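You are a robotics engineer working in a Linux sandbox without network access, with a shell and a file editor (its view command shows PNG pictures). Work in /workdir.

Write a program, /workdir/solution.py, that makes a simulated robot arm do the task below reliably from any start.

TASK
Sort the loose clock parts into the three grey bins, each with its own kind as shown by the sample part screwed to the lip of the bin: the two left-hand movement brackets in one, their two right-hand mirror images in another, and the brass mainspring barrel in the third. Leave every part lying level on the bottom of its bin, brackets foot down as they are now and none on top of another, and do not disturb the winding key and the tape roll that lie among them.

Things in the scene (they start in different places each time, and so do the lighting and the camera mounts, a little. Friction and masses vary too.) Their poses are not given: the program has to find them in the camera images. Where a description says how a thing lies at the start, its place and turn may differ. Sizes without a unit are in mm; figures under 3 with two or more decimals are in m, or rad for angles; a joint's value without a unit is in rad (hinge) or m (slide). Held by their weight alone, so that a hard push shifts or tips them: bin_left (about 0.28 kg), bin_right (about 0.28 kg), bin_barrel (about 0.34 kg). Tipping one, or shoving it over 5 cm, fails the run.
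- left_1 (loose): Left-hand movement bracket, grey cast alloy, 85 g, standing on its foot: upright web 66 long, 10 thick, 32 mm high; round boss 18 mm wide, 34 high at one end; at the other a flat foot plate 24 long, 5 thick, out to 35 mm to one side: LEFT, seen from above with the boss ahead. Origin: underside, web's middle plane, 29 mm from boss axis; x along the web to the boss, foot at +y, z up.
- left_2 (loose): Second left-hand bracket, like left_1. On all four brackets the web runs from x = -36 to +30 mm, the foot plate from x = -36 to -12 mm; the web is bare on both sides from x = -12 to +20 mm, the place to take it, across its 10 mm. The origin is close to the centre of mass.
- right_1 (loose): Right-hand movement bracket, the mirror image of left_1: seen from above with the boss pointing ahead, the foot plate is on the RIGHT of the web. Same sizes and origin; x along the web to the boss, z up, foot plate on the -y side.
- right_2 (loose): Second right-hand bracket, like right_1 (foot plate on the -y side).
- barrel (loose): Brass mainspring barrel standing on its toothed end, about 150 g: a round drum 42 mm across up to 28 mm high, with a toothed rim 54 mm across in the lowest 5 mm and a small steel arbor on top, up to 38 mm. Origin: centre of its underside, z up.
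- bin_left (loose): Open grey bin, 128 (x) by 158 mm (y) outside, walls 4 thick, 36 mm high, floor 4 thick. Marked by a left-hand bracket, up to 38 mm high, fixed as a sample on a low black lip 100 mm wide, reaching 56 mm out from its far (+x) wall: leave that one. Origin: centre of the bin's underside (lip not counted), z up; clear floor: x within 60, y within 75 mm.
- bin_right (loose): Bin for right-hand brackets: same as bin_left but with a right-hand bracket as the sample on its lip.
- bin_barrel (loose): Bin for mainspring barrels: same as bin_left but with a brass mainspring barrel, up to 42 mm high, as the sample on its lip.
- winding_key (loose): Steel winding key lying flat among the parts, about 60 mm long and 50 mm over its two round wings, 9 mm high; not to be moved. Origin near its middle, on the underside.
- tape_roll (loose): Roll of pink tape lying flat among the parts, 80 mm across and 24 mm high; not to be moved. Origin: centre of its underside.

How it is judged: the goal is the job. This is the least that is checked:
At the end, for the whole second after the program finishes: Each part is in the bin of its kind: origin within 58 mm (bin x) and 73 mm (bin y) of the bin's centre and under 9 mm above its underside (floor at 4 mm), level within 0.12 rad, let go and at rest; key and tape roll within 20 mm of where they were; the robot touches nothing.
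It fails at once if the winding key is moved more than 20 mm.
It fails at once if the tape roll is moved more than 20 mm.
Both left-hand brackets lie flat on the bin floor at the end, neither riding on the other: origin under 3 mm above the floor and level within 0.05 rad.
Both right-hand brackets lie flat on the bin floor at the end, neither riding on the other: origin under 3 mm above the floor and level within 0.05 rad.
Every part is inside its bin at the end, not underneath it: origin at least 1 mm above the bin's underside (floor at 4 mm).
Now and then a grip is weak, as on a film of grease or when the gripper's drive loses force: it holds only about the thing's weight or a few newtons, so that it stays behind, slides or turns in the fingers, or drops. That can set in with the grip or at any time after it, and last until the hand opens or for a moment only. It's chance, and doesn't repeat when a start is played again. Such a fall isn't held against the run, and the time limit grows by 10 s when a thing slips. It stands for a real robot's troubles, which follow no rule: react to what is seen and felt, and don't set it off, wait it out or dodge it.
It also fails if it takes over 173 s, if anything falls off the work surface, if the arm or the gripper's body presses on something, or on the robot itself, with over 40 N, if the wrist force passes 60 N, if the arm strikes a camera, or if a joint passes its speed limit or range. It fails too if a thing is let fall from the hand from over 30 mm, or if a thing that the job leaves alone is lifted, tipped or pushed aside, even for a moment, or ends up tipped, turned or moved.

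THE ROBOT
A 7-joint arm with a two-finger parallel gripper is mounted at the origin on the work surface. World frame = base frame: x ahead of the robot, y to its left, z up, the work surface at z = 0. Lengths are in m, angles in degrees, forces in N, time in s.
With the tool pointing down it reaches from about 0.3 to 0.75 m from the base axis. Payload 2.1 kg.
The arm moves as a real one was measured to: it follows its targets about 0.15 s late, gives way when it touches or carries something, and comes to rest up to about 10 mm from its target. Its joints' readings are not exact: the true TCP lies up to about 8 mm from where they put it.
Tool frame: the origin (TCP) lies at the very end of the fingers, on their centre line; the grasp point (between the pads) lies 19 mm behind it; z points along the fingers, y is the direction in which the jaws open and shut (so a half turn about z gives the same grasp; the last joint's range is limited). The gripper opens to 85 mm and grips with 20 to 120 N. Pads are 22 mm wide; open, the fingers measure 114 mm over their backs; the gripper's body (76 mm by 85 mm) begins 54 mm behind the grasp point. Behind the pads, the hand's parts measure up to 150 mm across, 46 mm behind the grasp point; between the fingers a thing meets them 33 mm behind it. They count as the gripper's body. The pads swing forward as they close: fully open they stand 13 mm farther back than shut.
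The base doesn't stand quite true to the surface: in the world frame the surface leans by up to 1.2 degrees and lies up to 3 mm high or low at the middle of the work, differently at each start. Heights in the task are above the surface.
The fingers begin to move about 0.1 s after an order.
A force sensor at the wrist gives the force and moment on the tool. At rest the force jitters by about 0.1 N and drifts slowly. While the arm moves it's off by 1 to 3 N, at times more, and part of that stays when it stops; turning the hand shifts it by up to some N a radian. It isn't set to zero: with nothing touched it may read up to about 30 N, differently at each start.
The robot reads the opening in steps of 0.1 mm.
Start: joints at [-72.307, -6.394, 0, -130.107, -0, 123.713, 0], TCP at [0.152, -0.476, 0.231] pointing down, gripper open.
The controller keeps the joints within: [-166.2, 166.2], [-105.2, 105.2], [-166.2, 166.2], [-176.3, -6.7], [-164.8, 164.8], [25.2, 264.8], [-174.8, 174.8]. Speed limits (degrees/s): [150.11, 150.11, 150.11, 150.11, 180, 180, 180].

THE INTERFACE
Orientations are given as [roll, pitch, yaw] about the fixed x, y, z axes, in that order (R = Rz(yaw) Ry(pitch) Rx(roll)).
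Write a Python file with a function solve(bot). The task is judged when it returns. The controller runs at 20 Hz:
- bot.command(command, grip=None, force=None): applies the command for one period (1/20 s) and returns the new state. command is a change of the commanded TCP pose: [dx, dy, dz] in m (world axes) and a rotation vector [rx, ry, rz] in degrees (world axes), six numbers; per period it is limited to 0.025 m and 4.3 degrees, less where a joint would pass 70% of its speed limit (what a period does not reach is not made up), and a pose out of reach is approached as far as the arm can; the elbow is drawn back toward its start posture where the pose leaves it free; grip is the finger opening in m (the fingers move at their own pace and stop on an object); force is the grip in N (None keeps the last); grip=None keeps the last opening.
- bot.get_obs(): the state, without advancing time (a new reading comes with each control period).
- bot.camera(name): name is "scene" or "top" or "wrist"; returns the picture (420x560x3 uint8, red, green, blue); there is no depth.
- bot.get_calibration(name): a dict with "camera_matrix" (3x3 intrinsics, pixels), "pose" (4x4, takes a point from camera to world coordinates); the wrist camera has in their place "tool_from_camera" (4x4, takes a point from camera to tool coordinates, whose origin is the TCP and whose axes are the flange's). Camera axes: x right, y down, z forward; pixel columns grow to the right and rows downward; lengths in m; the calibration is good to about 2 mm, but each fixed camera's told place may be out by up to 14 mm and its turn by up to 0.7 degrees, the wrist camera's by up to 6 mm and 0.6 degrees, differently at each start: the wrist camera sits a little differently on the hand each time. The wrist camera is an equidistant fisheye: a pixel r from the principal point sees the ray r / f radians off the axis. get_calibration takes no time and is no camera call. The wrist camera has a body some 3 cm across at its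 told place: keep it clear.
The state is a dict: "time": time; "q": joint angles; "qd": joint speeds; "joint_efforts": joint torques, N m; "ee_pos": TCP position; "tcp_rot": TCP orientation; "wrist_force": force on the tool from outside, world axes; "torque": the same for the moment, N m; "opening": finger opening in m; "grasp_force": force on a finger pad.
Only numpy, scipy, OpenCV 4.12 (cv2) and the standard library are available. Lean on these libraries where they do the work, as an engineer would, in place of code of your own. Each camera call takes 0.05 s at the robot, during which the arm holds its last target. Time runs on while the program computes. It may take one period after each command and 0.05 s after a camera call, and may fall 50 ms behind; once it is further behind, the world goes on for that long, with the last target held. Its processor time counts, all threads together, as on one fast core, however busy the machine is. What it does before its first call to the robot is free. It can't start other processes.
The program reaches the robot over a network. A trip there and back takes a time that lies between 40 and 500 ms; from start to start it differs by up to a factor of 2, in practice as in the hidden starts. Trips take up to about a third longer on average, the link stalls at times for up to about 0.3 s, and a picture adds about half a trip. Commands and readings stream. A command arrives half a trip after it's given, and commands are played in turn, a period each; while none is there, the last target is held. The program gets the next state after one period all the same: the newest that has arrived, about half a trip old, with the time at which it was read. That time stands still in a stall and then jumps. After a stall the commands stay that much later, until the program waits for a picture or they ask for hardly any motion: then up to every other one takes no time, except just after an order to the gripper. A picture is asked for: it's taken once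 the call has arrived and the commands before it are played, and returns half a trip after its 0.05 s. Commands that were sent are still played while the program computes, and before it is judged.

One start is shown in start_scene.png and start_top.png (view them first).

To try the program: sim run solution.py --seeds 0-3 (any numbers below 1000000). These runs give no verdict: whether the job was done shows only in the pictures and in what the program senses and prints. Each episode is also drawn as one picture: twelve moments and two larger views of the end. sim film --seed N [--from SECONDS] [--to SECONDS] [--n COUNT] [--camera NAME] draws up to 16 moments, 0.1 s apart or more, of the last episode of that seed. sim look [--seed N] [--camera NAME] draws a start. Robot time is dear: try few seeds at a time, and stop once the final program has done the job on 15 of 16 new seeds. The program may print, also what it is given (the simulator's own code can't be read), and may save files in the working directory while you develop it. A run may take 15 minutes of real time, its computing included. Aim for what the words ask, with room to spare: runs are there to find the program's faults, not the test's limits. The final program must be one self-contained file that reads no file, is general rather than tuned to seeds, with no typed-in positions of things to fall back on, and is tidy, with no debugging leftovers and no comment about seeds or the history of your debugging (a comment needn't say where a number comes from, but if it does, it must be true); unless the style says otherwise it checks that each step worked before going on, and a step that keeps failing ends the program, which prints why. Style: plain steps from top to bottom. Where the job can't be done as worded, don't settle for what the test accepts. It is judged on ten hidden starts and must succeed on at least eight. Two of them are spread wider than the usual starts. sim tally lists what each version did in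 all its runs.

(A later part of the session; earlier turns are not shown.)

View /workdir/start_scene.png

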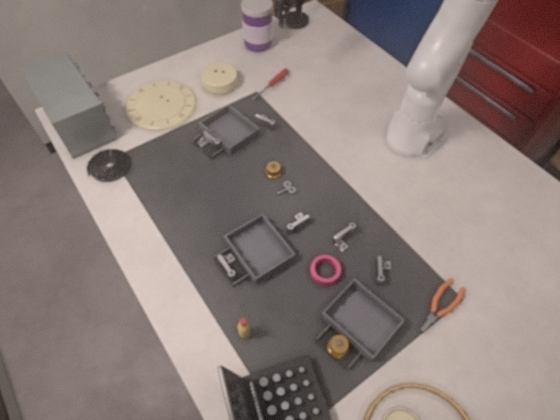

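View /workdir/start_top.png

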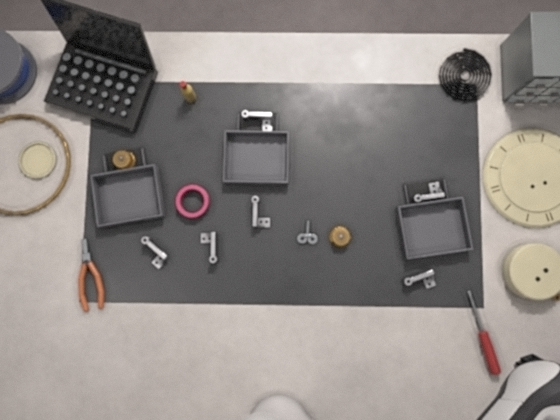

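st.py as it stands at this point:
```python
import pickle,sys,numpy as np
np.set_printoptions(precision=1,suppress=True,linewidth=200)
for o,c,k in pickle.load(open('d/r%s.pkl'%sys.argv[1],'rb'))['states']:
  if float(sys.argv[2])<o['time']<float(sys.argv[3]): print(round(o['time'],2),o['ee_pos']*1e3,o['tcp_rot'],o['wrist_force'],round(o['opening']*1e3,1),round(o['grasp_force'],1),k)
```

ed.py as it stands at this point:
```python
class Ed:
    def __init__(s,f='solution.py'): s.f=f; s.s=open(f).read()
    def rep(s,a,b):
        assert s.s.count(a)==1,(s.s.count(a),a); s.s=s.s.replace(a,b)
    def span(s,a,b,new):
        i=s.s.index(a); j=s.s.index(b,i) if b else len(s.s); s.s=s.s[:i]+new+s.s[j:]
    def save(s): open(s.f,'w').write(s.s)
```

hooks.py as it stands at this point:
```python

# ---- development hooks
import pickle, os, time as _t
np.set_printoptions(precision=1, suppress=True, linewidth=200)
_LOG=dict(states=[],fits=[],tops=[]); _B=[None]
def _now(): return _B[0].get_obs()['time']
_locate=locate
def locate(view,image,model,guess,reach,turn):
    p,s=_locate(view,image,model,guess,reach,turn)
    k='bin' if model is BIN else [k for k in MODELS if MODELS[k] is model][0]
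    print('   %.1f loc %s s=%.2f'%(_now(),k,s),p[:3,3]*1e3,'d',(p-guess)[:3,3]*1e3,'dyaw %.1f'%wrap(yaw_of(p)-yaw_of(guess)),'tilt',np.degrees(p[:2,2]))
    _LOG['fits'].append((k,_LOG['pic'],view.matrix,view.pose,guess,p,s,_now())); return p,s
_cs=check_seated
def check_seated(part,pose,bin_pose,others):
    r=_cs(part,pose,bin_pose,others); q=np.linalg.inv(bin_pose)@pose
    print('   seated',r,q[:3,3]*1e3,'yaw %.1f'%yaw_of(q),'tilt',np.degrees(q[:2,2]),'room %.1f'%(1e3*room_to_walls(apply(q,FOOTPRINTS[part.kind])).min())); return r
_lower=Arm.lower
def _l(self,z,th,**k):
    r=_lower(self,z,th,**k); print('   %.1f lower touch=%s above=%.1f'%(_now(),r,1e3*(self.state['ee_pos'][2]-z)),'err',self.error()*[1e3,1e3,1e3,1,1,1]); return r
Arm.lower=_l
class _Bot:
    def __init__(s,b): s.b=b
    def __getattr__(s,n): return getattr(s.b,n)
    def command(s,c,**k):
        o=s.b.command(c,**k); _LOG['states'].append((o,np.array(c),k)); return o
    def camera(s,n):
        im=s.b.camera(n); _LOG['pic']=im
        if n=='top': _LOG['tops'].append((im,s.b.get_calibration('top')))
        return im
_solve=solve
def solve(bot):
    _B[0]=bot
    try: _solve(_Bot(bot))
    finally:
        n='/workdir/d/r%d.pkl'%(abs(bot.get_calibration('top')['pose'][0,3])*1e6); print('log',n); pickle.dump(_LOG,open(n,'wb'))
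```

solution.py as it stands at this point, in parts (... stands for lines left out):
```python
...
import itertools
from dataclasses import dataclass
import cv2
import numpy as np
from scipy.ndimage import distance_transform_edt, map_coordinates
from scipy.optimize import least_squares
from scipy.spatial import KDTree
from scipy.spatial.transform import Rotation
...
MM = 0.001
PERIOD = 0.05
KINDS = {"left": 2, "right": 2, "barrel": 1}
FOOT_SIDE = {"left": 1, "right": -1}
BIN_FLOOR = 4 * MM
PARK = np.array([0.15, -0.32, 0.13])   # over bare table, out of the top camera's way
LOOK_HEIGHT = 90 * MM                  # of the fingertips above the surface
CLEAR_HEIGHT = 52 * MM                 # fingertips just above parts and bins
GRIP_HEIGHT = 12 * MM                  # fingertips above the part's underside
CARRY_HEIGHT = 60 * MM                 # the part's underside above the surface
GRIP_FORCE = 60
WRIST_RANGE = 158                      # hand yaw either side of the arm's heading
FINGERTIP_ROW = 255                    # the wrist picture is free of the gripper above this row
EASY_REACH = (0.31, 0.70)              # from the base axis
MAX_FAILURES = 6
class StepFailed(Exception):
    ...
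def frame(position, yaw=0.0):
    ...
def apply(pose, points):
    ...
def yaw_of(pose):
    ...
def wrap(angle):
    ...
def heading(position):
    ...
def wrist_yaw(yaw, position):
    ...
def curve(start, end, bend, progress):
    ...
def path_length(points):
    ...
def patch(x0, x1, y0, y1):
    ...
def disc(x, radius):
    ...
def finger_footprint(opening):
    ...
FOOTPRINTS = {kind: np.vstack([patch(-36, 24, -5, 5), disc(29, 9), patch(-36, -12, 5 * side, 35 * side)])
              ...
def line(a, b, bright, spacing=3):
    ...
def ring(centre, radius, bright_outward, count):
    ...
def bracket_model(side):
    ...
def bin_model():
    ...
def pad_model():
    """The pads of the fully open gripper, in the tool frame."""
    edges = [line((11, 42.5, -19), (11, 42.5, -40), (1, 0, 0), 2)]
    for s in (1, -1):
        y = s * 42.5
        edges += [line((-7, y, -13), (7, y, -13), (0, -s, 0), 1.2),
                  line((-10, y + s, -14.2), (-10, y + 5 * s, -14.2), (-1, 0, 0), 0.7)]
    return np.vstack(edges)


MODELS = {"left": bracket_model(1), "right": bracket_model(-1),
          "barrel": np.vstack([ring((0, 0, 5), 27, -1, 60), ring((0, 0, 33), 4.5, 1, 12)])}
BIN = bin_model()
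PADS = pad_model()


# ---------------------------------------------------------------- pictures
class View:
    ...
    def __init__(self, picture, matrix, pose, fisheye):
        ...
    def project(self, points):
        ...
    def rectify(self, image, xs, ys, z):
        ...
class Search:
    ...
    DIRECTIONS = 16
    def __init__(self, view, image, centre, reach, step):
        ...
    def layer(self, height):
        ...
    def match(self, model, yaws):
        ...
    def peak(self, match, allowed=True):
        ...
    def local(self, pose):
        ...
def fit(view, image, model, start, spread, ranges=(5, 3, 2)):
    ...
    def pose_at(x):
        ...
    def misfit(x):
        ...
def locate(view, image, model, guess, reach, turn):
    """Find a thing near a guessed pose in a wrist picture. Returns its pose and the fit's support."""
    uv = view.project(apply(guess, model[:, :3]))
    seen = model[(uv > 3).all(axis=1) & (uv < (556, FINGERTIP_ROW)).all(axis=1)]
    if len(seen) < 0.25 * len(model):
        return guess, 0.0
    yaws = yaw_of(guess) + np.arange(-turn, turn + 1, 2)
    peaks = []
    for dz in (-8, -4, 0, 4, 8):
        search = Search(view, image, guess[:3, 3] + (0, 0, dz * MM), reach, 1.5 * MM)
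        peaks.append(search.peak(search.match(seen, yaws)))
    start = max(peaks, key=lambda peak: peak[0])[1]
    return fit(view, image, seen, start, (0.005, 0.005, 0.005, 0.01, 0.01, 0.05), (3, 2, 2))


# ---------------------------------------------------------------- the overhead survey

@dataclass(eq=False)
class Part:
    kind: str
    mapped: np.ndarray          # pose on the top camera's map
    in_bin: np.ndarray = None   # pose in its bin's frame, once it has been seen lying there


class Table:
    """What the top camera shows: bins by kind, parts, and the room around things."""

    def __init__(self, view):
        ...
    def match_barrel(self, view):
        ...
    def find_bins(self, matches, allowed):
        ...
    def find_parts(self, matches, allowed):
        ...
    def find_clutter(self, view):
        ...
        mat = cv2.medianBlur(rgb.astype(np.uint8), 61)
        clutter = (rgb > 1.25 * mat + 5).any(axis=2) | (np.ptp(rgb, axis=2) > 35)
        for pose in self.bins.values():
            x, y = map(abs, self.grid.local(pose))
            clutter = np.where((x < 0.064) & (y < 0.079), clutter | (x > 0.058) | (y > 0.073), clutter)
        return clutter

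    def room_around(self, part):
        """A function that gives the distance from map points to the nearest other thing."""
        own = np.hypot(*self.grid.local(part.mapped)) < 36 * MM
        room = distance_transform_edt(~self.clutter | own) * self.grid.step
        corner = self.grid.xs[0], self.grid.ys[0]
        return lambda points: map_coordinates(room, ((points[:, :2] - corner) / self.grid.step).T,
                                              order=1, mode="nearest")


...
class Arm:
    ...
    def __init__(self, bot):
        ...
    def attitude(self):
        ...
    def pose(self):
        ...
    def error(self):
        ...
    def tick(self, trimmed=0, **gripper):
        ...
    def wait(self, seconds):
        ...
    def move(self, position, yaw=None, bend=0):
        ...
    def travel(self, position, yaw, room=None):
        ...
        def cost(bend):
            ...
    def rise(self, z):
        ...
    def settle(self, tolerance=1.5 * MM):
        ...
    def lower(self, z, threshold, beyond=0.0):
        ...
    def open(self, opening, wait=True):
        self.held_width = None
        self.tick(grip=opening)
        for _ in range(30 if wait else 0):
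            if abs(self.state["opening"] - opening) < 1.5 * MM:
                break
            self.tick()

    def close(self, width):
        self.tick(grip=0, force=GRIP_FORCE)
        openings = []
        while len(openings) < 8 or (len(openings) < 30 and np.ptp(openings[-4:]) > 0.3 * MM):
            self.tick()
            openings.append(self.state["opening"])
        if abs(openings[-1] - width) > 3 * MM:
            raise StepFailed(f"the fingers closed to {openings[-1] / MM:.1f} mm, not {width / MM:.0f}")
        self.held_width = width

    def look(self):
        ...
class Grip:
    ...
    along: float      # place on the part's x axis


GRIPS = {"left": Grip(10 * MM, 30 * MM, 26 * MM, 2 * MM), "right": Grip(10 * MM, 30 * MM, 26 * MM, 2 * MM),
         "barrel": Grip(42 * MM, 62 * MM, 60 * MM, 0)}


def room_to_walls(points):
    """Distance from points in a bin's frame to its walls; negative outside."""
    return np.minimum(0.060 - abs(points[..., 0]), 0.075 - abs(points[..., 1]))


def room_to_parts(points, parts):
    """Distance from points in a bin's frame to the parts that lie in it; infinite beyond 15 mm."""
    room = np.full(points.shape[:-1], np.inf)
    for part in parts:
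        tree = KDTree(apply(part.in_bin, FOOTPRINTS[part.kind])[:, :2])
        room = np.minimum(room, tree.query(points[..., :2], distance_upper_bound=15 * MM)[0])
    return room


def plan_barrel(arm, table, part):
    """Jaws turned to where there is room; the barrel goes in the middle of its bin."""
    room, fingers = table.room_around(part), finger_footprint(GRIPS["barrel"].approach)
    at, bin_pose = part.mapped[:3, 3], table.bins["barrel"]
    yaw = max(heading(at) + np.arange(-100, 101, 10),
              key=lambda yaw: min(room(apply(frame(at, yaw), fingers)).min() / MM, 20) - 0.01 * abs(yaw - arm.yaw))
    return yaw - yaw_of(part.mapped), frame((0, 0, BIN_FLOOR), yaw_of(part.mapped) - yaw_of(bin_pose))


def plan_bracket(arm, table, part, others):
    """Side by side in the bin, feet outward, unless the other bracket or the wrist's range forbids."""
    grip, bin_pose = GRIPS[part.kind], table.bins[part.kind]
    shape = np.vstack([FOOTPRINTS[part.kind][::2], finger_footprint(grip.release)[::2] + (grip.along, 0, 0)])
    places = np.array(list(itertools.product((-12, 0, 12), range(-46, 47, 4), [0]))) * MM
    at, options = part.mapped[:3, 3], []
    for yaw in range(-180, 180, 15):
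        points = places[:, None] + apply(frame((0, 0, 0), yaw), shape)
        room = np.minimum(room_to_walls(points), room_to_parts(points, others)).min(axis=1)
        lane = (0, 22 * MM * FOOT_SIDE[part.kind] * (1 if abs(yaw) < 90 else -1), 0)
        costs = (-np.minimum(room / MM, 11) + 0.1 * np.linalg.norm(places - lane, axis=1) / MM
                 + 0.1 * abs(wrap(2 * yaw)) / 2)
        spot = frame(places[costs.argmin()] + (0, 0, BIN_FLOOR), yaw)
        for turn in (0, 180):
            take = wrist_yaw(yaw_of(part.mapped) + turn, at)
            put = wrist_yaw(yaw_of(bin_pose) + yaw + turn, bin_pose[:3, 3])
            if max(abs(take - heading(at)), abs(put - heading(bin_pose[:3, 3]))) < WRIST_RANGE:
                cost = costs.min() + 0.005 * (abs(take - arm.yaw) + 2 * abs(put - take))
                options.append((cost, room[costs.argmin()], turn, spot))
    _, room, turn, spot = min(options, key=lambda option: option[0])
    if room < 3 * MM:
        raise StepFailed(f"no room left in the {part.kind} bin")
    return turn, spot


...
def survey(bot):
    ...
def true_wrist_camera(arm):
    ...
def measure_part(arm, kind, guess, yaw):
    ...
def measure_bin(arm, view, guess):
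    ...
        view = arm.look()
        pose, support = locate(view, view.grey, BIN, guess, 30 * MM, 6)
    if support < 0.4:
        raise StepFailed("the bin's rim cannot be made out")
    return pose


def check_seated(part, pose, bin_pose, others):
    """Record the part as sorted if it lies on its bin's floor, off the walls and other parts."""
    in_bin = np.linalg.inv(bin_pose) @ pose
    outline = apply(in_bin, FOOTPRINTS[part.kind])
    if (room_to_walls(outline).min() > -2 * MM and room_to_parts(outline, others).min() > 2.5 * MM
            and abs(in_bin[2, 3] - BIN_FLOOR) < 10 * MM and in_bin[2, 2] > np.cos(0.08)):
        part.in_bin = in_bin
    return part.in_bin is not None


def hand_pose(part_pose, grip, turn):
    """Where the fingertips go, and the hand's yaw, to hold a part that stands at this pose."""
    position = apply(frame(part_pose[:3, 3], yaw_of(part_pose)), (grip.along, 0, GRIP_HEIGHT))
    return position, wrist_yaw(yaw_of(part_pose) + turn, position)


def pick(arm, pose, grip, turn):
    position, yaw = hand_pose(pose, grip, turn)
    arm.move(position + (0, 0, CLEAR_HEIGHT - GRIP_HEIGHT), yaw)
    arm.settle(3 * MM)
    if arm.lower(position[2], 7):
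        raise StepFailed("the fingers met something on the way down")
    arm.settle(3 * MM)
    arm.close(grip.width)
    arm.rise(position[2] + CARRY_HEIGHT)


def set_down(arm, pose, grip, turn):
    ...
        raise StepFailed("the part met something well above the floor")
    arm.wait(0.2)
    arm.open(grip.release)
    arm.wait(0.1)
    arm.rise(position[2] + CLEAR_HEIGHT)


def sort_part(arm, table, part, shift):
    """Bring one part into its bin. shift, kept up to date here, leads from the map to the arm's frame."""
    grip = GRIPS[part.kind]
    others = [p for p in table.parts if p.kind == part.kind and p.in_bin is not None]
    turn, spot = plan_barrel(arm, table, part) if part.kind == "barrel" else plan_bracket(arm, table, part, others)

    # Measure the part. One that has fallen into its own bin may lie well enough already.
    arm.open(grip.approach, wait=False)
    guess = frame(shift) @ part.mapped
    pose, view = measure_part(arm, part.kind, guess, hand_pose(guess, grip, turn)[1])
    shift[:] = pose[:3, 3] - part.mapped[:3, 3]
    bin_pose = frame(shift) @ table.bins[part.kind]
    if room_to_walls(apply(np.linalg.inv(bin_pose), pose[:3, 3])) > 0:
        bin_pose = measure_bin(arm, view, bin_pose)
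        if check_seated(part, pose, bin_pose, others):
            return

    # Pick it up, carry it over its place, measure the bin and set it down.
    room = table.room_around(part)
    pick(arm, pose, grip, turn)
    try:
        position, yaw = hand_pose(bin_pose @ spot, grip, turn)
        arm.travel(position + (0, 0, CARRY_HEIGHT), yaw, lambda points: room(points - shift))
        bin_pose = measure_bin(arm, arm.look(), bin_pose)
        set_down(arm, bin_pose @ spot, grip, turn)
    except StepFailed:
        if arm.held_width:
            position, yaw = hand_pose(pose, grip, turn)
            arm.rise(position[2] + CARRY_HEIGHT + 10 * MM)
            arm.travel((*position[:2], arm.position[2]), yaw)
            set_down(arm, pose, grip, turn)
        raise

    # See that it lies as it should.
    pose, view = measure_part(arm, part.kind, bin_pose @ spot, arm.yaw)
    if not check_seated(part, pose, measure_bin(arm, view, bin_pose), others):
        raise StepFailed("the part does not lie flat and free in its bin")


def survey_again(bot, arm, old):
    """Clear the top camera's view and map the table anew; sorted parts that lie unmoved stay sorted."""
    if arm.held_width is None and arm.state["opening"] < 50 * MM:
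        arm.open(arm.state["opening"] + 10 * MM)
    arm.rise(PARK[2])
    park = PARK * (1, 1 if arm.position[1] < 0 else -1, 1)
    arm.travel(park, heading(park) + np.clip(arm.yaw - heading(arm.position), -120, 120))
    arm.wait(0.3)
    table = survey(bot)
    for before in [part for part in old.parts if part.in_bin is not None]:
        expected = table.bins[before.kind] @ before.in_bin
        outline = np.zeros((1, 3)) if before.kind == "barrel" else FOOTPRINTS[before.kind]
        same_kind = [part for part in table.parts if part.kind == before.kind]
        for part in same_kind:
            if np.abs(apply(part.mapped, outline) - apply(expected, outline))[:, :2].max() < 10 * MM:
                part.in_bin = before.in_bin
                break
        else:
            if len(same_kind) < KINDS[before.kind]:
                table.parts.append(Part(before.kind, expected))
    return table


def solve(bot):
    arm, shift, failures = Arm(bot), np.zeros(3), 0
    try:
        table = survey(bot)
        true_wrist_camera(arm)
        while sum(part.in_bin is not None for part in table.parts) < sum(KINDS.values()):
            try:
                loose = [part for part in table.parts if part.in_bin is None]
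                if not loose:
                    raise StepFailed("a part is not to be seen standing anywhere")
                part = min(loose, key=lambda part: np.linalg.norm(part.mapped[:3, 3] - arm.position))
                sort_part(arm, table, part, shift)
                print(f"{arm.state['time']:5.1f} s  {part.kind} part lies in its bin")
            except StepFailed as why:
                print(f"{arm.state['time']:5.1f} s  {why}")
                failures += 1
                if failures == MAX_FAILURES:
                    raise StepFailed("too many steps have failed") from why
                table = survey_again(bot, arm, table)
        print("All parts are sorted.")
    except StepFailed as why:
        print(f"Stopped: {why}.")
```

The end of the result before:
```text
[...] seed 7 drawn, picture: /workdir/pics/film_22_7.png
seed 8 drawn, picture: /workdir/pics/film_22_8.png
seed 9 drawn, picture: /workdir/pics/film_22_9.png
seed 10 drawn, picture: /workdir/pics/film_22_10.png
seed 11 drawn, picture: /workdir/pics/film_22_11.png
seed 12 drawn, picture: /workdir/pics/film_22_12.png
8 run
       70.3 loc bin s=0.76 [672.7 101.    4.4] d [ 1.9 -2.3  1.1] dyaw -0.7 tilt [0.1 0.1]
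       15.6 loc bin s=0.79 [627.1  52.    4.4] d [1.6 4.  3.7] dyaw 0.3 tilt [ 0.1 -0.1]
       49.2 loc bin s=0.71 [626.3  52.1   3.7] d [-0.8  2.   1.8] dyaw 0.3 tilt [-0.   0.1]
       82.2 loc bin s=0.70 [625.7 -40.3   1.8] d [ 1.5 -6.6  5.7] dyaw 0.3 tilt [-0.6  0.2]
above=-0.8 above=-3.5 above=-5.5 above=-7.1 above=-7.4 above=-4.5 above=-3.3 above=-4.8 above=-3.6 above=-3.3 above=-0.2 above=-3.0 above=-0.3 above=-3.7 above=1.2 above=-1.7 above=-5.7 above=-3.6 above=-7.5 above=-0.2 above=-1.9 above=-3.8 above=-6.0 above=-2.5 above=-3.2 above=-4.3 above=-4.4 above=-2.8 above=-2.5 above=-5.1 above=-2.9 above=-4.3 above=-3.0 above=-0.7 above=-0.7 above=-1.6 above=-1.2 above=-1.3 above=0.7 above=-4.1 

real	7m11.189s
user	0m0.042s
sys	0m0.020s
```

```bash
cd /workdir; grep -A45 "seed 9: ran" out.txt | sed -n 18,34p; python3 st.py 387538 42 44.2 | cut -c1-110;  sim film --seed 9 --from 43.2 --to 45 --n 12 --camera wrist; grep -E "loc barrel|seated" out.txt | grep -A1 barrel | grep seated; python3 -c "
import cv2,numpy as np
o=[cv2.imread('pics/film_22_%d.png'%i)[740:1020,620:1180] for i in range(5,13)]+[cv2.imread('pics/film_14_%d.png'%i)[740:1020,620:1180] for i in range(1,5)]
cv2.imwrite('m.png',np.vstack([np.hstack(o[i:i+3]) for i in range(0,12,3)]))"
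```

View /workdir/m.png

```text
       seated True [ 0.1 20.5  2.8] yaw -0.4 tilt [1.4 0.9] room 19.3
     35.5 s  left part lies in its bin
       39.0 loc left s=1.00 [515.  141.5  -0.1] d [-0.1  2.2 -0.2] dyaw 1.0 tilt [-0.   0.9]
       42.5 lower touch=False above=1.4 err [-0.2  0.2 -1.4  0.3  0.1  0. ]
     44.0 s  the part slipped out of the fingers
       51.1 loc barrel s=0.97 [393.7 192.   -3.4] d [ 4.6  2.5 -3.4] dyaw 0.0 tilt [0.5 0.1]
       54.5 lower touch=False above=1.4 err [-0.2 -0.2 -1.4  0.   0.   0.4]
       58.5 loc bin s=1.00 [635.3 268.8  -0. ] d [-4.4 -1.2  3.4] dyaw 1.4 tilt [-0.   0.1]
       62.0 lower touch=True above=-6.0 err [-0.7 -0.2  0.   0.   0.1 -0.1]
       64.7 loc barrel s=0.96 [635.8 269.7  -5.6] d [ 0.5  0.9 -9.6] dyaw -0.0 tilt [-0. -0.]
       64.7 loc bin s=1.00 [636.1 268.2  -0. ] d [ 0.8 -0.6  0. ] dyaw -0.0 tilt [-0.   0.5]
       seated True [-0.6  1.5 -5.5] yaw 12.0 tilt [ 0.1 -0.5] room 32.5
     64.6 s  barrel part lies in its bin
       67.1 loc left s=1.00 [521.9 140.4  -0.7] d [-3.7 -1.6  2.7] dyaw 0.9 tilt [0.2 1.5]
       70.6 lower touch=False above=1.8 err [-0.2 -0.1 -1.8  0.   0.   0.2]
       75.2 loc bin s=1.00 [695.5 -28.5   1.7] d [-0.4 -2.9  2.4] dyaw -0.2 tilt [0.3 0.3]
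       78.0 lower touch=True above=-2.5 err [-2.5  0.   0.  -0.   0.1  0. ]
42.03 [515.8 143.6  22.2] [-179.8   -0.2 -107. ] [-4.3 -3.2 -5.6] 30.1 0.0 {}
42.08 [515.9 143.6  21.3] [-179.8   -0.2 -107. ] [-4.3 -3.1 -5.6] 30.1 0.0 {}
42.13 [515.9 143.6  20.5] [-179.8   -0.2 -107. ] [-4.5 -3.  -5.4] 30.1 0.0 {}
42.18 [516.  143.6  19.7] [-179.8   -0.2 -107. ] [-4.5 -3.1 -5.1] 30.1 0.0 {}
42.23 [515.9 143.6  18.8] [-179.8   -0.2 -107. ] [-4.3 -2.9 -5.3] 30.1 0.0 {}
42.28 [515.9 143.6  17.9] [-179.8   -0.2 -107. ] [-4.1 -3.2 -5.3] 30.1 0.0 {}
42.33 [515.9 143.5  17. ] [-179.8   -0.2 -107. ] [-4.4 -3.2 -5.7] 30.1 0.0 {}
42.38 [515.9 143.5  16.1] [-179.8   -0.2 -107. ] [-4.  -3.1 -5.6] 30.1 0.0 {}
42.43 [515.8 143.4  15.2] [-179.8   -0.2 -107. ] [-4.1 -3.  -5.5] 30.1 0.0 {}
42.48 [515.8 143.3  14.2] [-179.8   -0.2 -107. ] [-4.1 -3.5 -5.7] 30.1 0.0 {}
42.53 [515.8 143.2  13.3] [-179.8   -0.2 -107.1] [-4.2 -3.1 -5.8] 30.1 0.0 {}
42.58 [515.8 143.1  12.4] [-179.9   -0.2 -107.1] [-4.5 -2.9 -5.5] 30.1 0.0 {}
42.63 [515.9 143.1  11.7] [-179.9   -0.2 -107.1] [-4.2 -2.9 -5.2] 30.1 0.0 {}
42.68 [515.9 143.   11.2] [-179.9   -0.2 -107.1] [-4.2 -3.1 -5.7] 30.1 0.0 {}
42.73 [516.  143.1  10.9] [-179.9   -0.2 -107.1] [-4.2 -3.2 -5.5] 30.1 0.0 {}
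42.78 [516.2 143.1  10.8] [-179.9   -0.2 -107.1] [-4.2 -3.1 -5.6] 30.1 0.0 {}
42.83 [516.2 143.1  10.7] [-179.9   -0.2 -107.1] [-4.2 -3.1 -5.6] 30.1 0.0 {}
42.88 [516.3 143.2  10.8] [-179.9   -0.2 -107.1] [-4.1 -3.2 -5.5] 30.1 0.0 {'grip': 0, 'force': 60}
42.93 [516.4 143.2  10.9] [-179.9   -0.1 -107.1] [-4.1 -3.1 -5.5] 30.1 0.0 {}
42.98 [516.5 143.3  10.9] [-179.9   -0.1 -107.1] [-4.1 -3.1 -5.4] 30.1 0.0 {}
43.03 [516.4 143.3  10.9] [-179.9   -0.1 -107.1] [-4.  -3.2 -5.4] 29.4 0.0 {}
43.08 [516.4 143.4  10.9] [-179.9   -0.1 -107.1] [-4.1 -3.2 -5.7] 22.9 0.0 {}
43.13 [516.4 143.4  10.9] [-179.9   -0.1 -107.1] [-4.1 -3.2 -5.7] 15.4 0.0 {}
43.18 [516.6 143.5  11. ] [-179.9   -0.1 -107.1] [-5.2 -3.7 -1.4] 8.8 61.8 {}
43.23 [517.3 143.6  11.4] [-179.8   -0.1 -107.1] [-3.9 -3.  -6.1] 8.8 61.1 {}
43.28 [517.2 143.6  11.2] [-179.8   -0.1 -107.1] [-4.2 -3.  -6.2] 8.8 61.1 {}
43.33 [517.2 143.5  11.1] [-179.8   -0.1 -107.1] [-4.3 -3.2 -3.3] 8.8 61.5 {}
43.38 [517.2 143.5  11.1] [-179.8   -0.1 -107.1] [-4.2 -3.  -5.3] 8.8 61.2 {}
43.43 [517.1 143.6  11. ] [-179.8   -0.1 -107.1] [-4.2 -3.1 -6.1] 9.8 11.1 {}
43.48 [517.1 143.5  10.9] [-179.9   -0.1 -107.1] [-4.1 -3.1 -5.5] 10.0 2.4 {}
43.53 [517.1 143.6  10.9] [-179.9   -0.1 -107.1] [-4.2 -3.2 -5.6] 10.0 2.0 {}
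43.58 [517.1 143.6  10.9] [-179.9   -0.1 -107.1] [-4.2 -3.1 -5.7] 10.0 1.8 {}
43.63 [517.1 143.6  10.9] [-179.9   -0.1 -107.1] [-4.4 -3.2 -5.8] 10.0 1.8 {}
43.68 [517.4 143.7  11.1] [-179.8   -0.  -107.1] [-4.5 -3.3 -6. ] 10.0 1.8 {}
43.73 [518.3 143.9  12.1] [-179.7    0.1 -107.2] [-4.5 -2.9 -6.3] 10.0 1.7 {}
43.78 [519.4 144.4  14.4] [-179.6    0.2 -107.2] [-4.4 -3.3 -6.7] 10.0 1.6 {}
43.83 [520.3 144.7  18.2] [-179.5    0.3 -107.2] [-4.4 -3.1 -6.8] 10.0 1.5 {}
43.88 [520.9 145.   23.6] [-179.5    0.3 -107.2] [-4.9 -2.1 -6. ] 10.0 1.6 {}
43.93 [521.6 145.4  30.3] [-179.4    0.4 -107.2] [-4.5 -3.3 -6.2] 10.0 1.0 {}
43.98 [522.1 145.7  37.8] [-179.4    0.5 -107.2] [-4.1 -4.1 -6.1] 8.1 0.0 {}
44.03 [522.5 145.9  45.6] [-179.4    0.6 -107.2] [-4.2 -3.  -5.3] 0.8 0.0 {}
44.08 [522.6 146.   52.9] [-179.4    0.6 -107.2] [-3.9 -3.2 -4.8] 0.0 0.0 {'grip': 0.010798}
44.13 [522.5 146.1  59.4] [-179.4    0.6 -107.2] [-4.3 -3.8 -4.8] 0.0 0.0 {}
44.18 [522.2 146.1  64.6] [-179.5    0.6 -107.2] [-4.5 -3.6 -5.4] 0.0 0.0 {}
picture: /workdir/pics/part_1_9.png
       seated True [ 0.9 -1.   1.7] yaw 6.1 tilt [-0.4  0.9] room 32.1
       seated True [-2.8 -0.3 -5.1] yaw -8.8 tilt [ 0.2 -0. ] room 30.2
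       seated True [ 0.5  2.7 -1.3] yaw 6.3 tilt [-0.1 -0.2] room 32.5
       seated True [ 0.2 -0.6 -1.7] yaw 6.1 tilt [-0.  -0.3] room 32.9
       seated True [-0.6  1.5 -5.5] yaw 12.0 tilt [ 0.1 -0.5] room 32.5
       seated True [-0.5  1.3 -2.5] yaw 3.0 tilt [ 0.1 -0.1] room 32.6
       seated True [-0.1 -0.2  0. ] yaw 0.1 tilt [-0.9  0.4] room 32.9
       seated True [-1.1 -0.5 -0.5] yaw 0.1 tilt [ 0.2 -0.7] room 31.9
```

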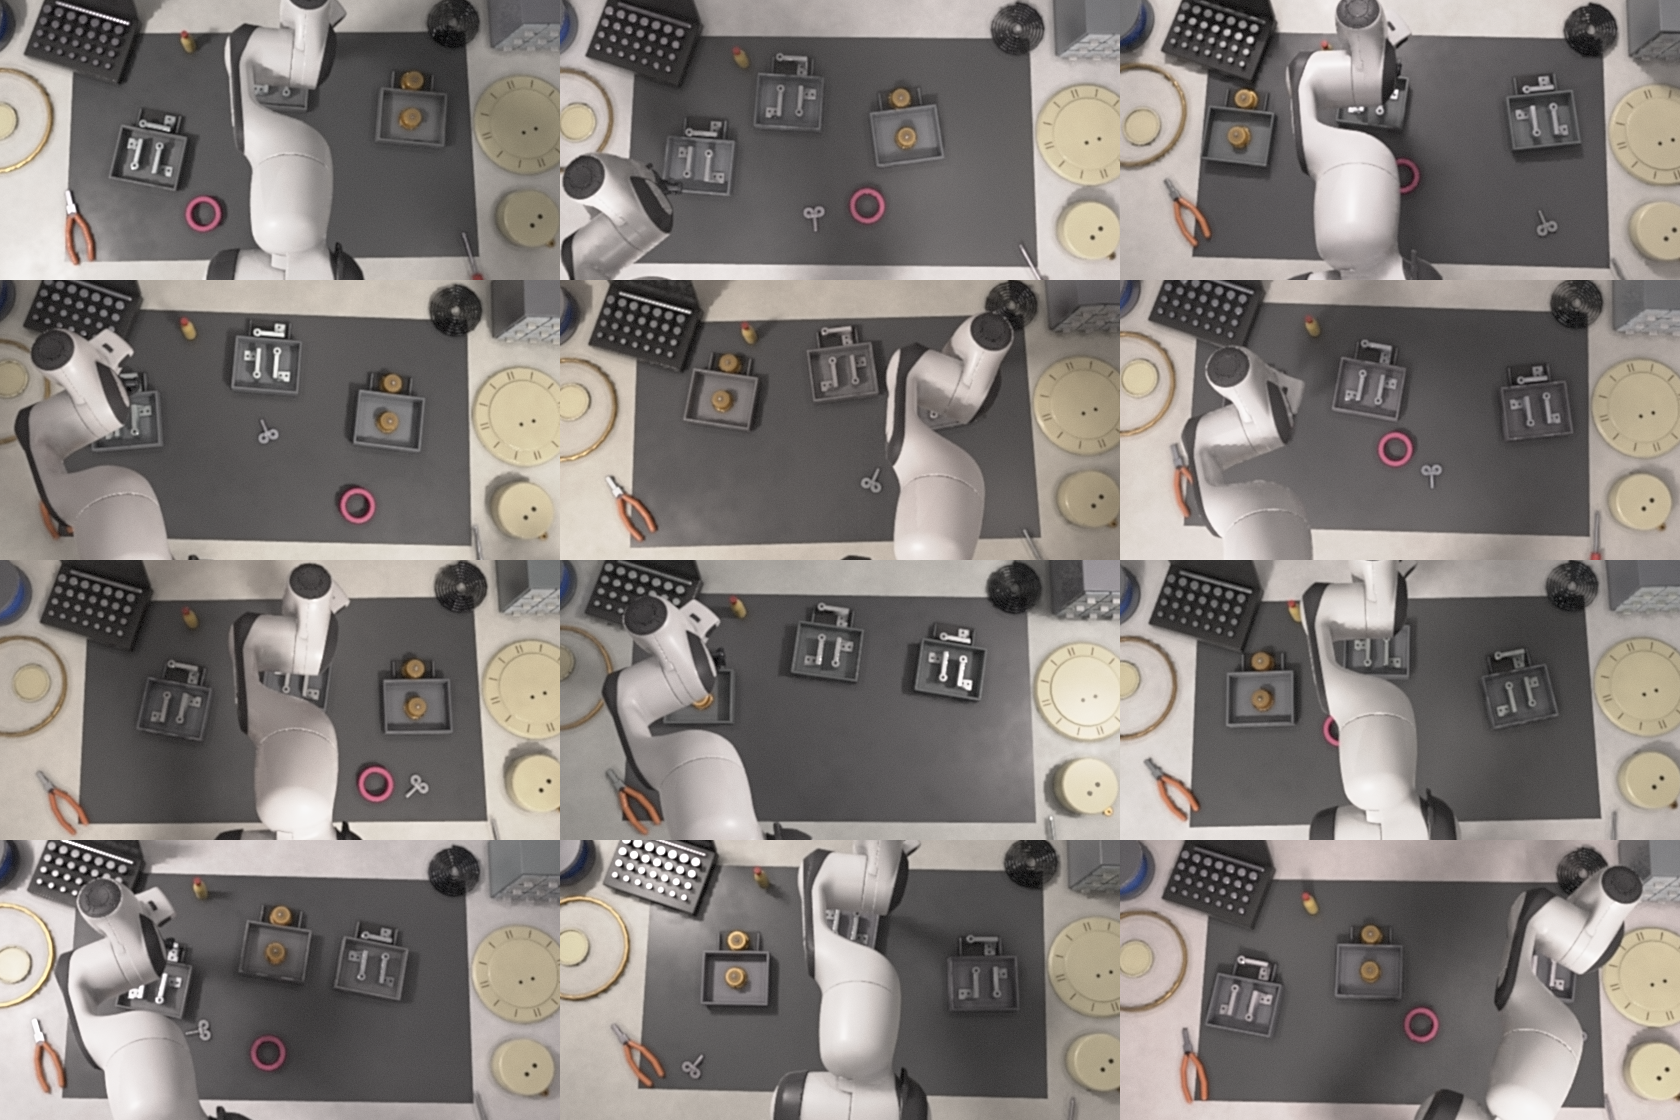

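```bash
cd /workdir; python3 - <<'E'
from ed import Ed
e=Ed()
e.rep("ring((0, 0, 5), 27, -1, 60)","ring((0, 0, 5), 26.4, -1, 60)")
e.rep('''    def room_around(self, part):''','''    def contents(self, kind):
        """The parts within the walls of this kind's bin, each with its pose in the bin's frame."""
        to_bin = np.linalg.inv(self.bins[kind])
        poses = {part: part.in_bin if part.kind == kind and part.is_sorted else to_bin @ part.mapped
                 for part in self.parts}
        return {part: pose for part, pose in poses.items() if room_to_walls(pose[:3, 3]) > 0}

    def room_around(self, part):''')
e.rep('''once it has been seen lying there
''','''once it has been seen lying there

    @property
    def is_sorted(self):
        return self.in_bin is not None
''')
e.span("    def close(","    def look(",'''    def close(self):
        """Close the fingers and return the opening at which they stop."""
        self.tick(grip=0, force=GRIP_FORCE)
        openings = []
        while len(openings) < 8 or (len(openings) < 30 and np.ptp(openings[-4:]) > 0.3 * MM):
            self.tick()
            openings.append(self.state["opening"])
        return openings[-1]

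''')
e.rep('''    for part in parts:
        tree = KDTree(apply(part.in_bin, FOOTPRINTS''','''    for part, pose in parts.items():
        tree = KDTree(apply(pose, FOOTPRINTS''')
e.span("GRIPS = {","def room_to_walls",'''GRIPS = dict.fromkeys(FOOT_SIDE, Grip(10 * MM, 30 * MM, 26 * MM, 2 * MM))
GRIPS["barrel"] = Grip(42 * MM, 62 * MM, 60 * MM, 0)


''')
e.span("def plan_barrel","def plan_bracket",'''def plan_barrel(arm, table, part):
    """The hand's turn on the barrel, jaws where there is room, and its spot in the middle of its bin."""
    room, fingers = table.room_around(part), finger_footprint(GRIPS["barrel"].approach)
    at, bin_pose = part.mapped[:3, 3], table.bins["barrel"]

    def merit(yaw):
        return min(room(apply(frame(at, yaw), fingers)).min() / MM, 20) - 0.01 * abs(yaw - arm.yaw)

    yaw = max(heading(at) + np.arange(-90, 91, 10), key=merit)
    return yaw - yaw_of(part.mapped), frame((0, 0, BIN_FLOOR), yaw_of(part.mapped) - yaw_of(bin_pose))


''')
e.rep('''    """Side by side in the bin, feet outward, unless the other bracket or the wrist's range forbids."""''','''    """The hand's turn on a bracket and its spot in the bin, or None if there is no room. Brackets go
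    side by side, feet outward, as far as the bin's other contents and the wrist's range allow."""''')
e.rep('''    if room < 3 * MM:
        raise StepFailed(f"no room left in the {part.kind} bin")
    return turn, spot
''','''    return (turn, spot) if room > 3 * MM else None
''')
e.span("def check_seated","def hand_pose",'''def is_seated(kind, in_bin, others):
    """Whether a part with this pose in its bin's frame lies level on the floor, on no wall or other part."""
    outline = apply(in_bin, FOOTPRINTS[kind])
    return (room_to_walls(outline).min() > -2 * MM and room_to_parts(outline, others).min() > 2.5 * MM
            and abs(in_bin[2, 3] - BIN_FLOOR) < 10 * MM and in_bin[2, 2] > np.cos(0.08))


''')
e.rep('''    arm.close(grip.width)
''','''    width = arm.close()
    if abs(width - grip.width) > 3 * MM:
        arm.open(grip.approach)
        raise StepFailed(f"the fingers closed to {width / MM:.1f} mm, not {grip.width / MM:.0f} mm")
    arm.held_width = grip.width
''')
e.span("def sort_part","    arm.rise(PARK[2])",'''def put_back(arm, pose, grip, turn):
    position, yaw = hand_pose(pose, grip, turn)
    arm.rise(position[2] + CARRY_HEIGHT)
    arm.travel((*position[:2], arm.position[2]), yaw)
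    set_down(arm, pose, grip, turn)


def sort_part(arm, table, part, shift):
    """Bring one part into its bin. shift, kept up to date here, leads from the map to the arm's frame."""
    kind, grip = part.kind, GRIPS[part.kind]

    # Choose how to hold it and where to lay it.
    others = table.contents(kind)
    fell_in = others.pop(part, None) is not None
    plan = plan_barrel(arm, table, part) if kind == "barrel" else plan_bracket(arm, table, part, others)
    if plan is None:
        raise StepFailed(f"no room left in the {kind} bin")
    turn, spot = plan

    # Measure it from close by.
    arm.open(grip.approach, wait=False)
    guess = frame(shift) @ part.mapped
    pose, view = measure_part(arm, kind, guess, hand_pose(guess, grip, turn)[1])
    shift[:] = pose[:3, 3] - part.mapped[:3, 3]
    bin_pose = frame(shift) @ table.bins[kind]

    # A part that has fallen into its own bin stays if it lies well and is not in the next one's way.
    if fell_in:
        bin_pose = measure_bin(arm, view, bin_pose)
        in_bin = np.linalg.inv(bin_pose) @ pose
        is_last = len(others) == KINDS[kind] - 1
        if is_seated(kind, in_bin, others) and (is_last or plan_bracket(arm, table, part, {part: in_bin})):
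            part.in_bin = in_bin
            return

    # Pick it up, carry it over its spot, measure the bin and set it down.
    room = table.room_around(part)
    try:
        pick(arm, pose, grip, turn)
        if arm.state["grasp_force"] < GRIP_FORCE / 3:
            raise StepFailed("the grip has gone weak")
        position, yaw = hand_pose(bin_pose @ spot, grip, turn)
        arm.travel(position + (0, 0, CARRY_HEIGHT), yaw, lambda points: room(points - shift))
        bin_pose = measure_bin(arm, arm.look(), bin_pose)
        set_down(arm, bin_pose @ spot, grip, turn)
    except StepFailed:
        if arm.held_width:
            put_back(arm, pose, grip, turn)
        raise

    # See that it lies as it should.
    pose, view = measure_part(arm, kind, bin_pose @ spot, arm.yaw)
    in_bin = np.linalg.inv(measure_bin(arm, view, bin_pose)) @ pose
    if not is_seated(kind, in_bin, others):
        raise StepFailed("the part does not lie flat and free in its bin")
    part.in_bin, part.mapped = in_bin, table.bins[kind] @ in_bin


def next_part(arm, table):
    """The nearest unsorted part; any that has fallen into a bin comes first."""
    loose = [part for part in table.parts if not part.is_sorted]
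    if not loose:
        raise StepFailed("a part is not to be seen standing upright anywhere")
    fallen = [part for kind in KINDS for part in table.contents(kind) if part in loose]
    return min(fallen or loose, key=lambda part: np.linalg.norm(part.mapped[:3, 3] - arm.position))


def survey_again(bot, arm, old):
    """Clear the top camera's view and map the table anew; sorted parts that lie unmoved stay sorted."""
    arm.open(max(arm.state["opening"], GRIPS["left"].release))
''')
e.rep("for part in old.parts if part.in_bin is not None]","for part in old.parts if part.is_sorted]")
e.span("def solve(",None,'''def solve(bot):
    arm, shift, failures = Arm(bot), np.zeros(3), 0
    try:
        table = survey(bot)
        true_wrist_camera(arm)
        while sum(part.is_sorted for part in table.parts) < sum(KINDS.values()):
            try:
                part = next_part(arm, table)
                sort_part(arm, table, part, shift)
                print(f"{arm.state['time']:5.1f} s  {part.kind} part lies in its bin")
            except StepFailed as why:
                failures += 1
                if failures == MAX_FAILURES or arm.held_width:
                    raise
                print(f"{arm.state['time']:5.1f} s  {why}; looking again")
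                table = survey_again(bot, arm, table)
        print("All parts are sorted.")
    except StepFailed as why:
        print(f"Stopped after {max(failures, 1)} failed step(s): {why}.")
''')
e.save()
h=Ed('hooks.py')
h.span("_cs=check_seated","_lower=",'''_cs=is_seated
def is_seated(kind,q,others):
    r=_cs(kind,q,others)
    print('   seated',r,q[:3,3]*1e3,'yaw %.1f'%yaw_of(q),'tilt',np.degrees(q[:2,2]),'room %.1f'%(1e3*room_to_walls(apply(q,FOOTPRINTS[kind])).min())); return r
''')
h.save()
E
cat > drops.py <<'E'

# ---- injected drops (development only)
MAX_FAILURES=9
_rng=np.random.default_rng(); _D=dict(n=0,at=None,left=0,last=False)
_travel=Arm.travel; _tick=Arm.tick
def _tr(self,position,yaw,room=None):
    if room and not _D['last'] and _D['n']<4:
        a=self.position.copy(); _D['at']=(np.array(position),np.linalg.norm(position-a)*[.6,.03,.3,.85][_D['n']]); _D['n']+=1; _D['last']=True
    elif room: _D['last']=False
    _travel(self,position,yaw,room)
def _tk(self,trimmed=0,**g):
    if _D['at'] and np.linalg.norm(self.position-_D['at'][0])<_D['at'][1]:
        _D['at']=None; _D['left']=3; g=dict(grip=self.held_width+.002); print('   DROP at',round(_now(),1),self.position*1e3)
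    elif _D['left']:
        _D['left']-=1
        if not _D['left']: g=dict(grip=0)
    _tick(self,trimmed,**g)
Arm.travel=_tr; Arm.tick=_tk
E
python3 - <<'E'
import pickle,glob,numpy as np
for f in glob.glob('/workdir/d/r*.pkl'):
    S=pickle.load(open(f,'rb'))['states']; held=False; w=[]
    for i,(o,c,k) in enumerate(S):
        if 'grip' in k: held=k['grip']==0; i0=i
        if held and i>i0+9 and o['grasp_force']<40: w.append(round(o['time'],1))
    print(f[-10:],w[:1],len(w),'q7max',round(max(abs(o['q'][6]) for o,_,_ in S)),'q4',round(min(o['q'][3] for o,_,_ in S)),round(max(o['q'][3] for o,_,_ in S)))
E
cat solution.py hooks.py drops.py > devdrop.py; sim run devdrop.py --seeds 13-15 > out.txt; grep -v " lower \|loc bin" out.txt
```

```text
335709.pkl [] 0 q7max 109 q4 -167 -68
368548.pkl [80.1] 168 q7max 131 q4 -162 -62
396095.pkl [62.4] 110 q7max 151 q4 -162 -80
366435.pkl [61.5] 314 q7max 101 q4 -170 -79
371546.pkl [] 0 q7max 140 q4 -162 -67
387538.pkl [43.4] 13 q7max 145 q4 -164 -81
379701.pkl [] 0 q7max 150 q4 -162 -89
366123.pkl [44.8] 15 q7max 114 q4 -164 -82
406526.pkl [] 0 q7max 141 q4 -171 -89
355933.pkl [] 0 q7max 112 q4 -162 -73
349350.pkl [] 0 q7max 66 q4 -164 -92
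358702.pkl [] 0 q7max 157 q4 -162 -71
409760.pkl [] 0 q7max 139 q4 -170 -88
seed 13: ran (133.62 s, 9.05 s of it while the program computed)
  peaks (forces smoothed over 0.04 s; joint_speed as a share of its limit): {'wrist_N': 9.43, 'joint_speed': 0.46}
  printed:
       6.2 loc right s=0.97 [ 338.  -302.6    1.4] d [ -8.  -12.6   1.4] dyaw -2.1 tilt [ 0.3 -0.6]
       DROP at 13.8 [ 401.6 -323.2   75.1]
     14.4 s  the part slipped out of the fingers; looking again
       21.4 loc right s=0.99 [ 363.8 -327.9    1.8] d [-0.2  0.8  0.5] dyaw -3.3 tilt [1.6 0.6]
       36.4 loc right s=0.94 [ 470.5 -379.9    4.6] d [ 3.6 -3.4 -2.1] dyaw -0.4 tilt [2.3 0.3]
       seated True [  5.  -24.6   1.6] yaw -0.3 tilt [1.8 0.2] room 15.5
     36.4 s  right part lies in its bin
       38.7 loc left s=1.00 [ 428.7 -144.4    0.9] d [ 1.  -0.5 -1. ] dyaw 0.6 tilt [-0.2  0.7]
       DROP at 47.9 [632.6  11.5  76.8]
     48.5 s  the part slipped out of the fingers; looking again
       58.5 loc left s=0.96 [643.3 -12.1   3.5] d [-1.5  2.3  2.6] dyaw -3.6 tilt [-0.6  0.6]
       seated True [  9.3 -43.1   0.5] yaw -159.6 tilt [-0.9  0.2] room 3.3
     58.5 s  left part lies in its bin
       61.8 loc right s=1.00 [508.8 -81.7   0.9] d [ 1.5  0.4 -2.6] dyaw -2.5 tilt [-0.4 -0.2]
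     68.7 s  the fingers closed to 30.1 mm, not 10 mm; looking again
       76.4 loc right s=1.00 [505.8 -83.    1.9] d [-1.  -1.3  1. ] dyaw -2.2 tilt [-0.1 -0.2]
       90.2 loc right s=0.99 [ 474.7 -333.7    4.5] d [-1.3 -0.6 -2.2] dyaw 0.4 tilt [-0.9  0.3]
       seated True [-0.5 21.1  1.6] yaw -179.5 tilt [-1.5 -0.1] room 18.6
     90.2 s  right part lies in its bin
       94.7 loc left s=0.99 [572.  194.6   3. ] d [ 0.2 -0.3  1.1] dyaw -2.0 tilt [0.8 0.6]
       DROP at 100.6 [626.6  88.2  78. ]
    101.1 s  the part slipped out of the fingers; looking again
       108.8 loc barrel s=0.97 [433.2 287.9   6.4] d [3.2 3.3 3.4] dyaw 0.0 tilt [ 0.4 -0.3]
       123.1 loc barrel s=0.93 [546.8 329.6   8. ] d [ 0.1 -0.1 -1.5] dyaw 0.0 tilt [ 0.4 -0.6]
       seated True [-0.1  0.2  2.1] yaw -6.0 tilt [ 0.1 -0.5] room 32.9
    123.1 s  barrel part lies in its bin
    123.1 s  a part is not to be seen standing upright anywhere; looking again
    126.1 s  a part is not to be seen standing upright anywhere; looking again
    127.7 s  a part is not to be seen standing upright anywhere; looking again
    129.4 s  a part is not to be seen standing upright anywhere; looking again
    Stopped after 9 failed step(s): a part is not to be seen standing upright anywhere.
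    log /workdir/d/r404160.pkl
seed 14: ran (110.68 s, 5.07 s of it while the program computed)
  peaks (forces smoothed over 0.04 s; joint_speed as a share of its limit): {'wrist_N': 9.0, 'joint_speed': 0.4}
  printed:
       6.2 loc left s=1.00 [ 342.4 -383.     1. ] d [  2.4 -15.    1. ] dyaw 0.7 tilt [ 0.4 -0.1]
       DROP at 11.8 [ 458.7 -352.5   74.7]
     12.2 s  the part slipped out of the fingers; looking again
       19.4 loc left s=0.97 [ 487.9 -329.8    4. ] d [ 1.5 -0.8  3. ] dyaw 1.8 tilt [0.3 1.6]
       32.2 loc left s=0.97 [ 614.2 -313.     9.9] d [ 1.2 -3.1 -3. ] dyaw -0.4 tilt [0.6 2.4]
       seated True [ 0.7 19.3  1.7] yaw -0.1 tilt [1.  2.2] room 20.6
     32.1 s  left part lies in its bin
       34.5 loc right s=0.99 [513.  -20.1   2. ] d [ 5.1  1.7 -1.9] dyaw -0.1 tilt [-1.2  1.5]
       DROP at 40.7 [676.1  42.6  77.9]
     41.2 s  the part slipped out of the fingers; looking again
       51.1 loc right s=0.97 [702.   48.8   5.8] d [-0.9 -1.1  3.8] dyaw 0.2 tilt [-1.4  0.1]
       seated True [23.5 26.8  0.1] yaw -159.9 tilt [-0.5 -0.6] room 1.0
     51.0 s  right part lies in its bin
       55.2 loc right s=1.00 [476.5 116.4   0.7] d [ 2.5  3.6 -5.1] dyaw 0.9 tilt [-1.7  0.7]
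       71.5 loc right s=1.00 [688.7 -11.4   9. ] d [ 5.8 -1.7  0.6] dyaw -0.4 tilt [0.6 1.2]
       seated True [  5.3 -31.5   4.8] yaw -0.3 tilt [1.2 1.2] room 8.5
     71.5 s  right part lies in its bin
       74.8 loc barrel s=1.00 [464.3 195.1   1.7] d [3.7 2.7 1. ] dyaw -0.0 tilt [-1.7  1.4]
       DROP at 80.7 [575.1 261.3  76.6]
     81.2 s  the part slipped out of the fingers; looking again
       90.2 loc barrel s=0.61 [657.2 249.9  30.6] d [-7.1 -7.2 28.9] dyaw -0.0 tilt [-0.2  0.1]
       seated True [ 20.4 -14.    4.3] yaw 11.0 tilt [-0.   0.3] room 12.6
     90.2 s  barrel part lies in its bin
       92.7 loc left s=0.94 [377.  302.6   1. ] d [  3.9   6.7 -29.6] dyaw -3.5 tilt [-0.2 -0. ]
       109.2 loc left s=1.00 [ 622.8 -361.     9.4] d [ 3.3 -3.4 -1.8] dyaw 0.6 tilt [-2.1  0.9]
       seated True [  3.1 -29.5   2.6] yaw -179.2 tilt [-1.5  0.7] room 10.7
    109.2 s  left part lies in its bin
    All parts are sorted.
    log /workdir/d/r375084.pkl
seed 15: ran (95.3 s, 9.05 s of it while the program computed)
  peaks (forces smoothed over 0.04 s; joint_speed as a share of its limit): {'wrist_N': 8.57, 'joint_speed': 0.45}
  printed:
       7.8 loc left s=0.97 [ 341.7 -297.1   -6.2] d [  3.7 -11.1  -6.2] dyaw 0.6 tilt [-2.1 -0.4]
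       DROP at 14.3 [538.  -87.7  67.6]
     14.7 s  the part slipped out of the fingers; looking again
       22.3 loc left s=1.00 [421.1 259.7  -0.2] d [3.4 4.8 5.9] dyaw -0.5 tilt [-0.2 -1. ]
       35.6 loc left s=1.00 [611.4 320.2   8.1] d [ 0.   0.6 -1.4] dyaw 0.2 tilt [ 0.7 -0.5]
       seated True [-1.3 22.8  2.3] yaw 0.2 tilt [ 1.7 -0.1] room 17.2
     35.5 s  left part lies in its bin
       37.9 loc right s=0.99 [451.  359.9   2.4] d [-2.1 -1.8  2.6] dyaw 0.1 tilt [-0.5 -1.2]
       DROP at 45.1 [696.1 -53.4  78.2]
     45.5 s  the part slipped out of the fingers; looking again
       54.6 loc barrel s=1.00 [499.3  22.9   0.1] d [ 2.4  1.  -2.3] dyaw -0.0 tilt [-0.7  0.4]
       68.6 loc barrel s=0.99 [ 600.9 -332.3    2.5] d [-0.2  1.6  1.4] dyaw 0.0 tilt [-0.6  0.7]
       seated True [0.4 2.7 6.2] yaw -8.9 tilt [-0.1  0.5] room 32.6
     68.6 s  barrel part lies in its bin
       72.6 loc right s=1.00 [453.  137.7  -1.5] d [-0.4  0.9 -1.6] dyaw 0.2 tilt [ 0.  -0.1]
       DROP at 78.8 [653.9  12.1  73.4]
     79.3 s  the part slipped out of the fingers; looking again
     83.5 s  a part is not to be seen standing upright anywhere; looking again
     85.4 s  a part is not to be seen standing upright anywhere; looking again
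     87.1 s  a part is not to be seen standing upright anywhere; looking again
     88.9 s  a part is not to be seen standing upright anywhere; looking again
     90.9 s  a part is not to be seen standing upright anywhere; looking again
    Stopped after 9 failed step(s): a part is not to be seen standing upright anywhere.
    log /workdir/d/r363585.pkl
seed 13 drawn, picture: /workdir/pics/film_25_13.png
seed 14 drawn, picture: /workdir/pics/film_25_14.png
seed 15 drawn, picture: /workdir/pics/film_25_15.png
3 run
```

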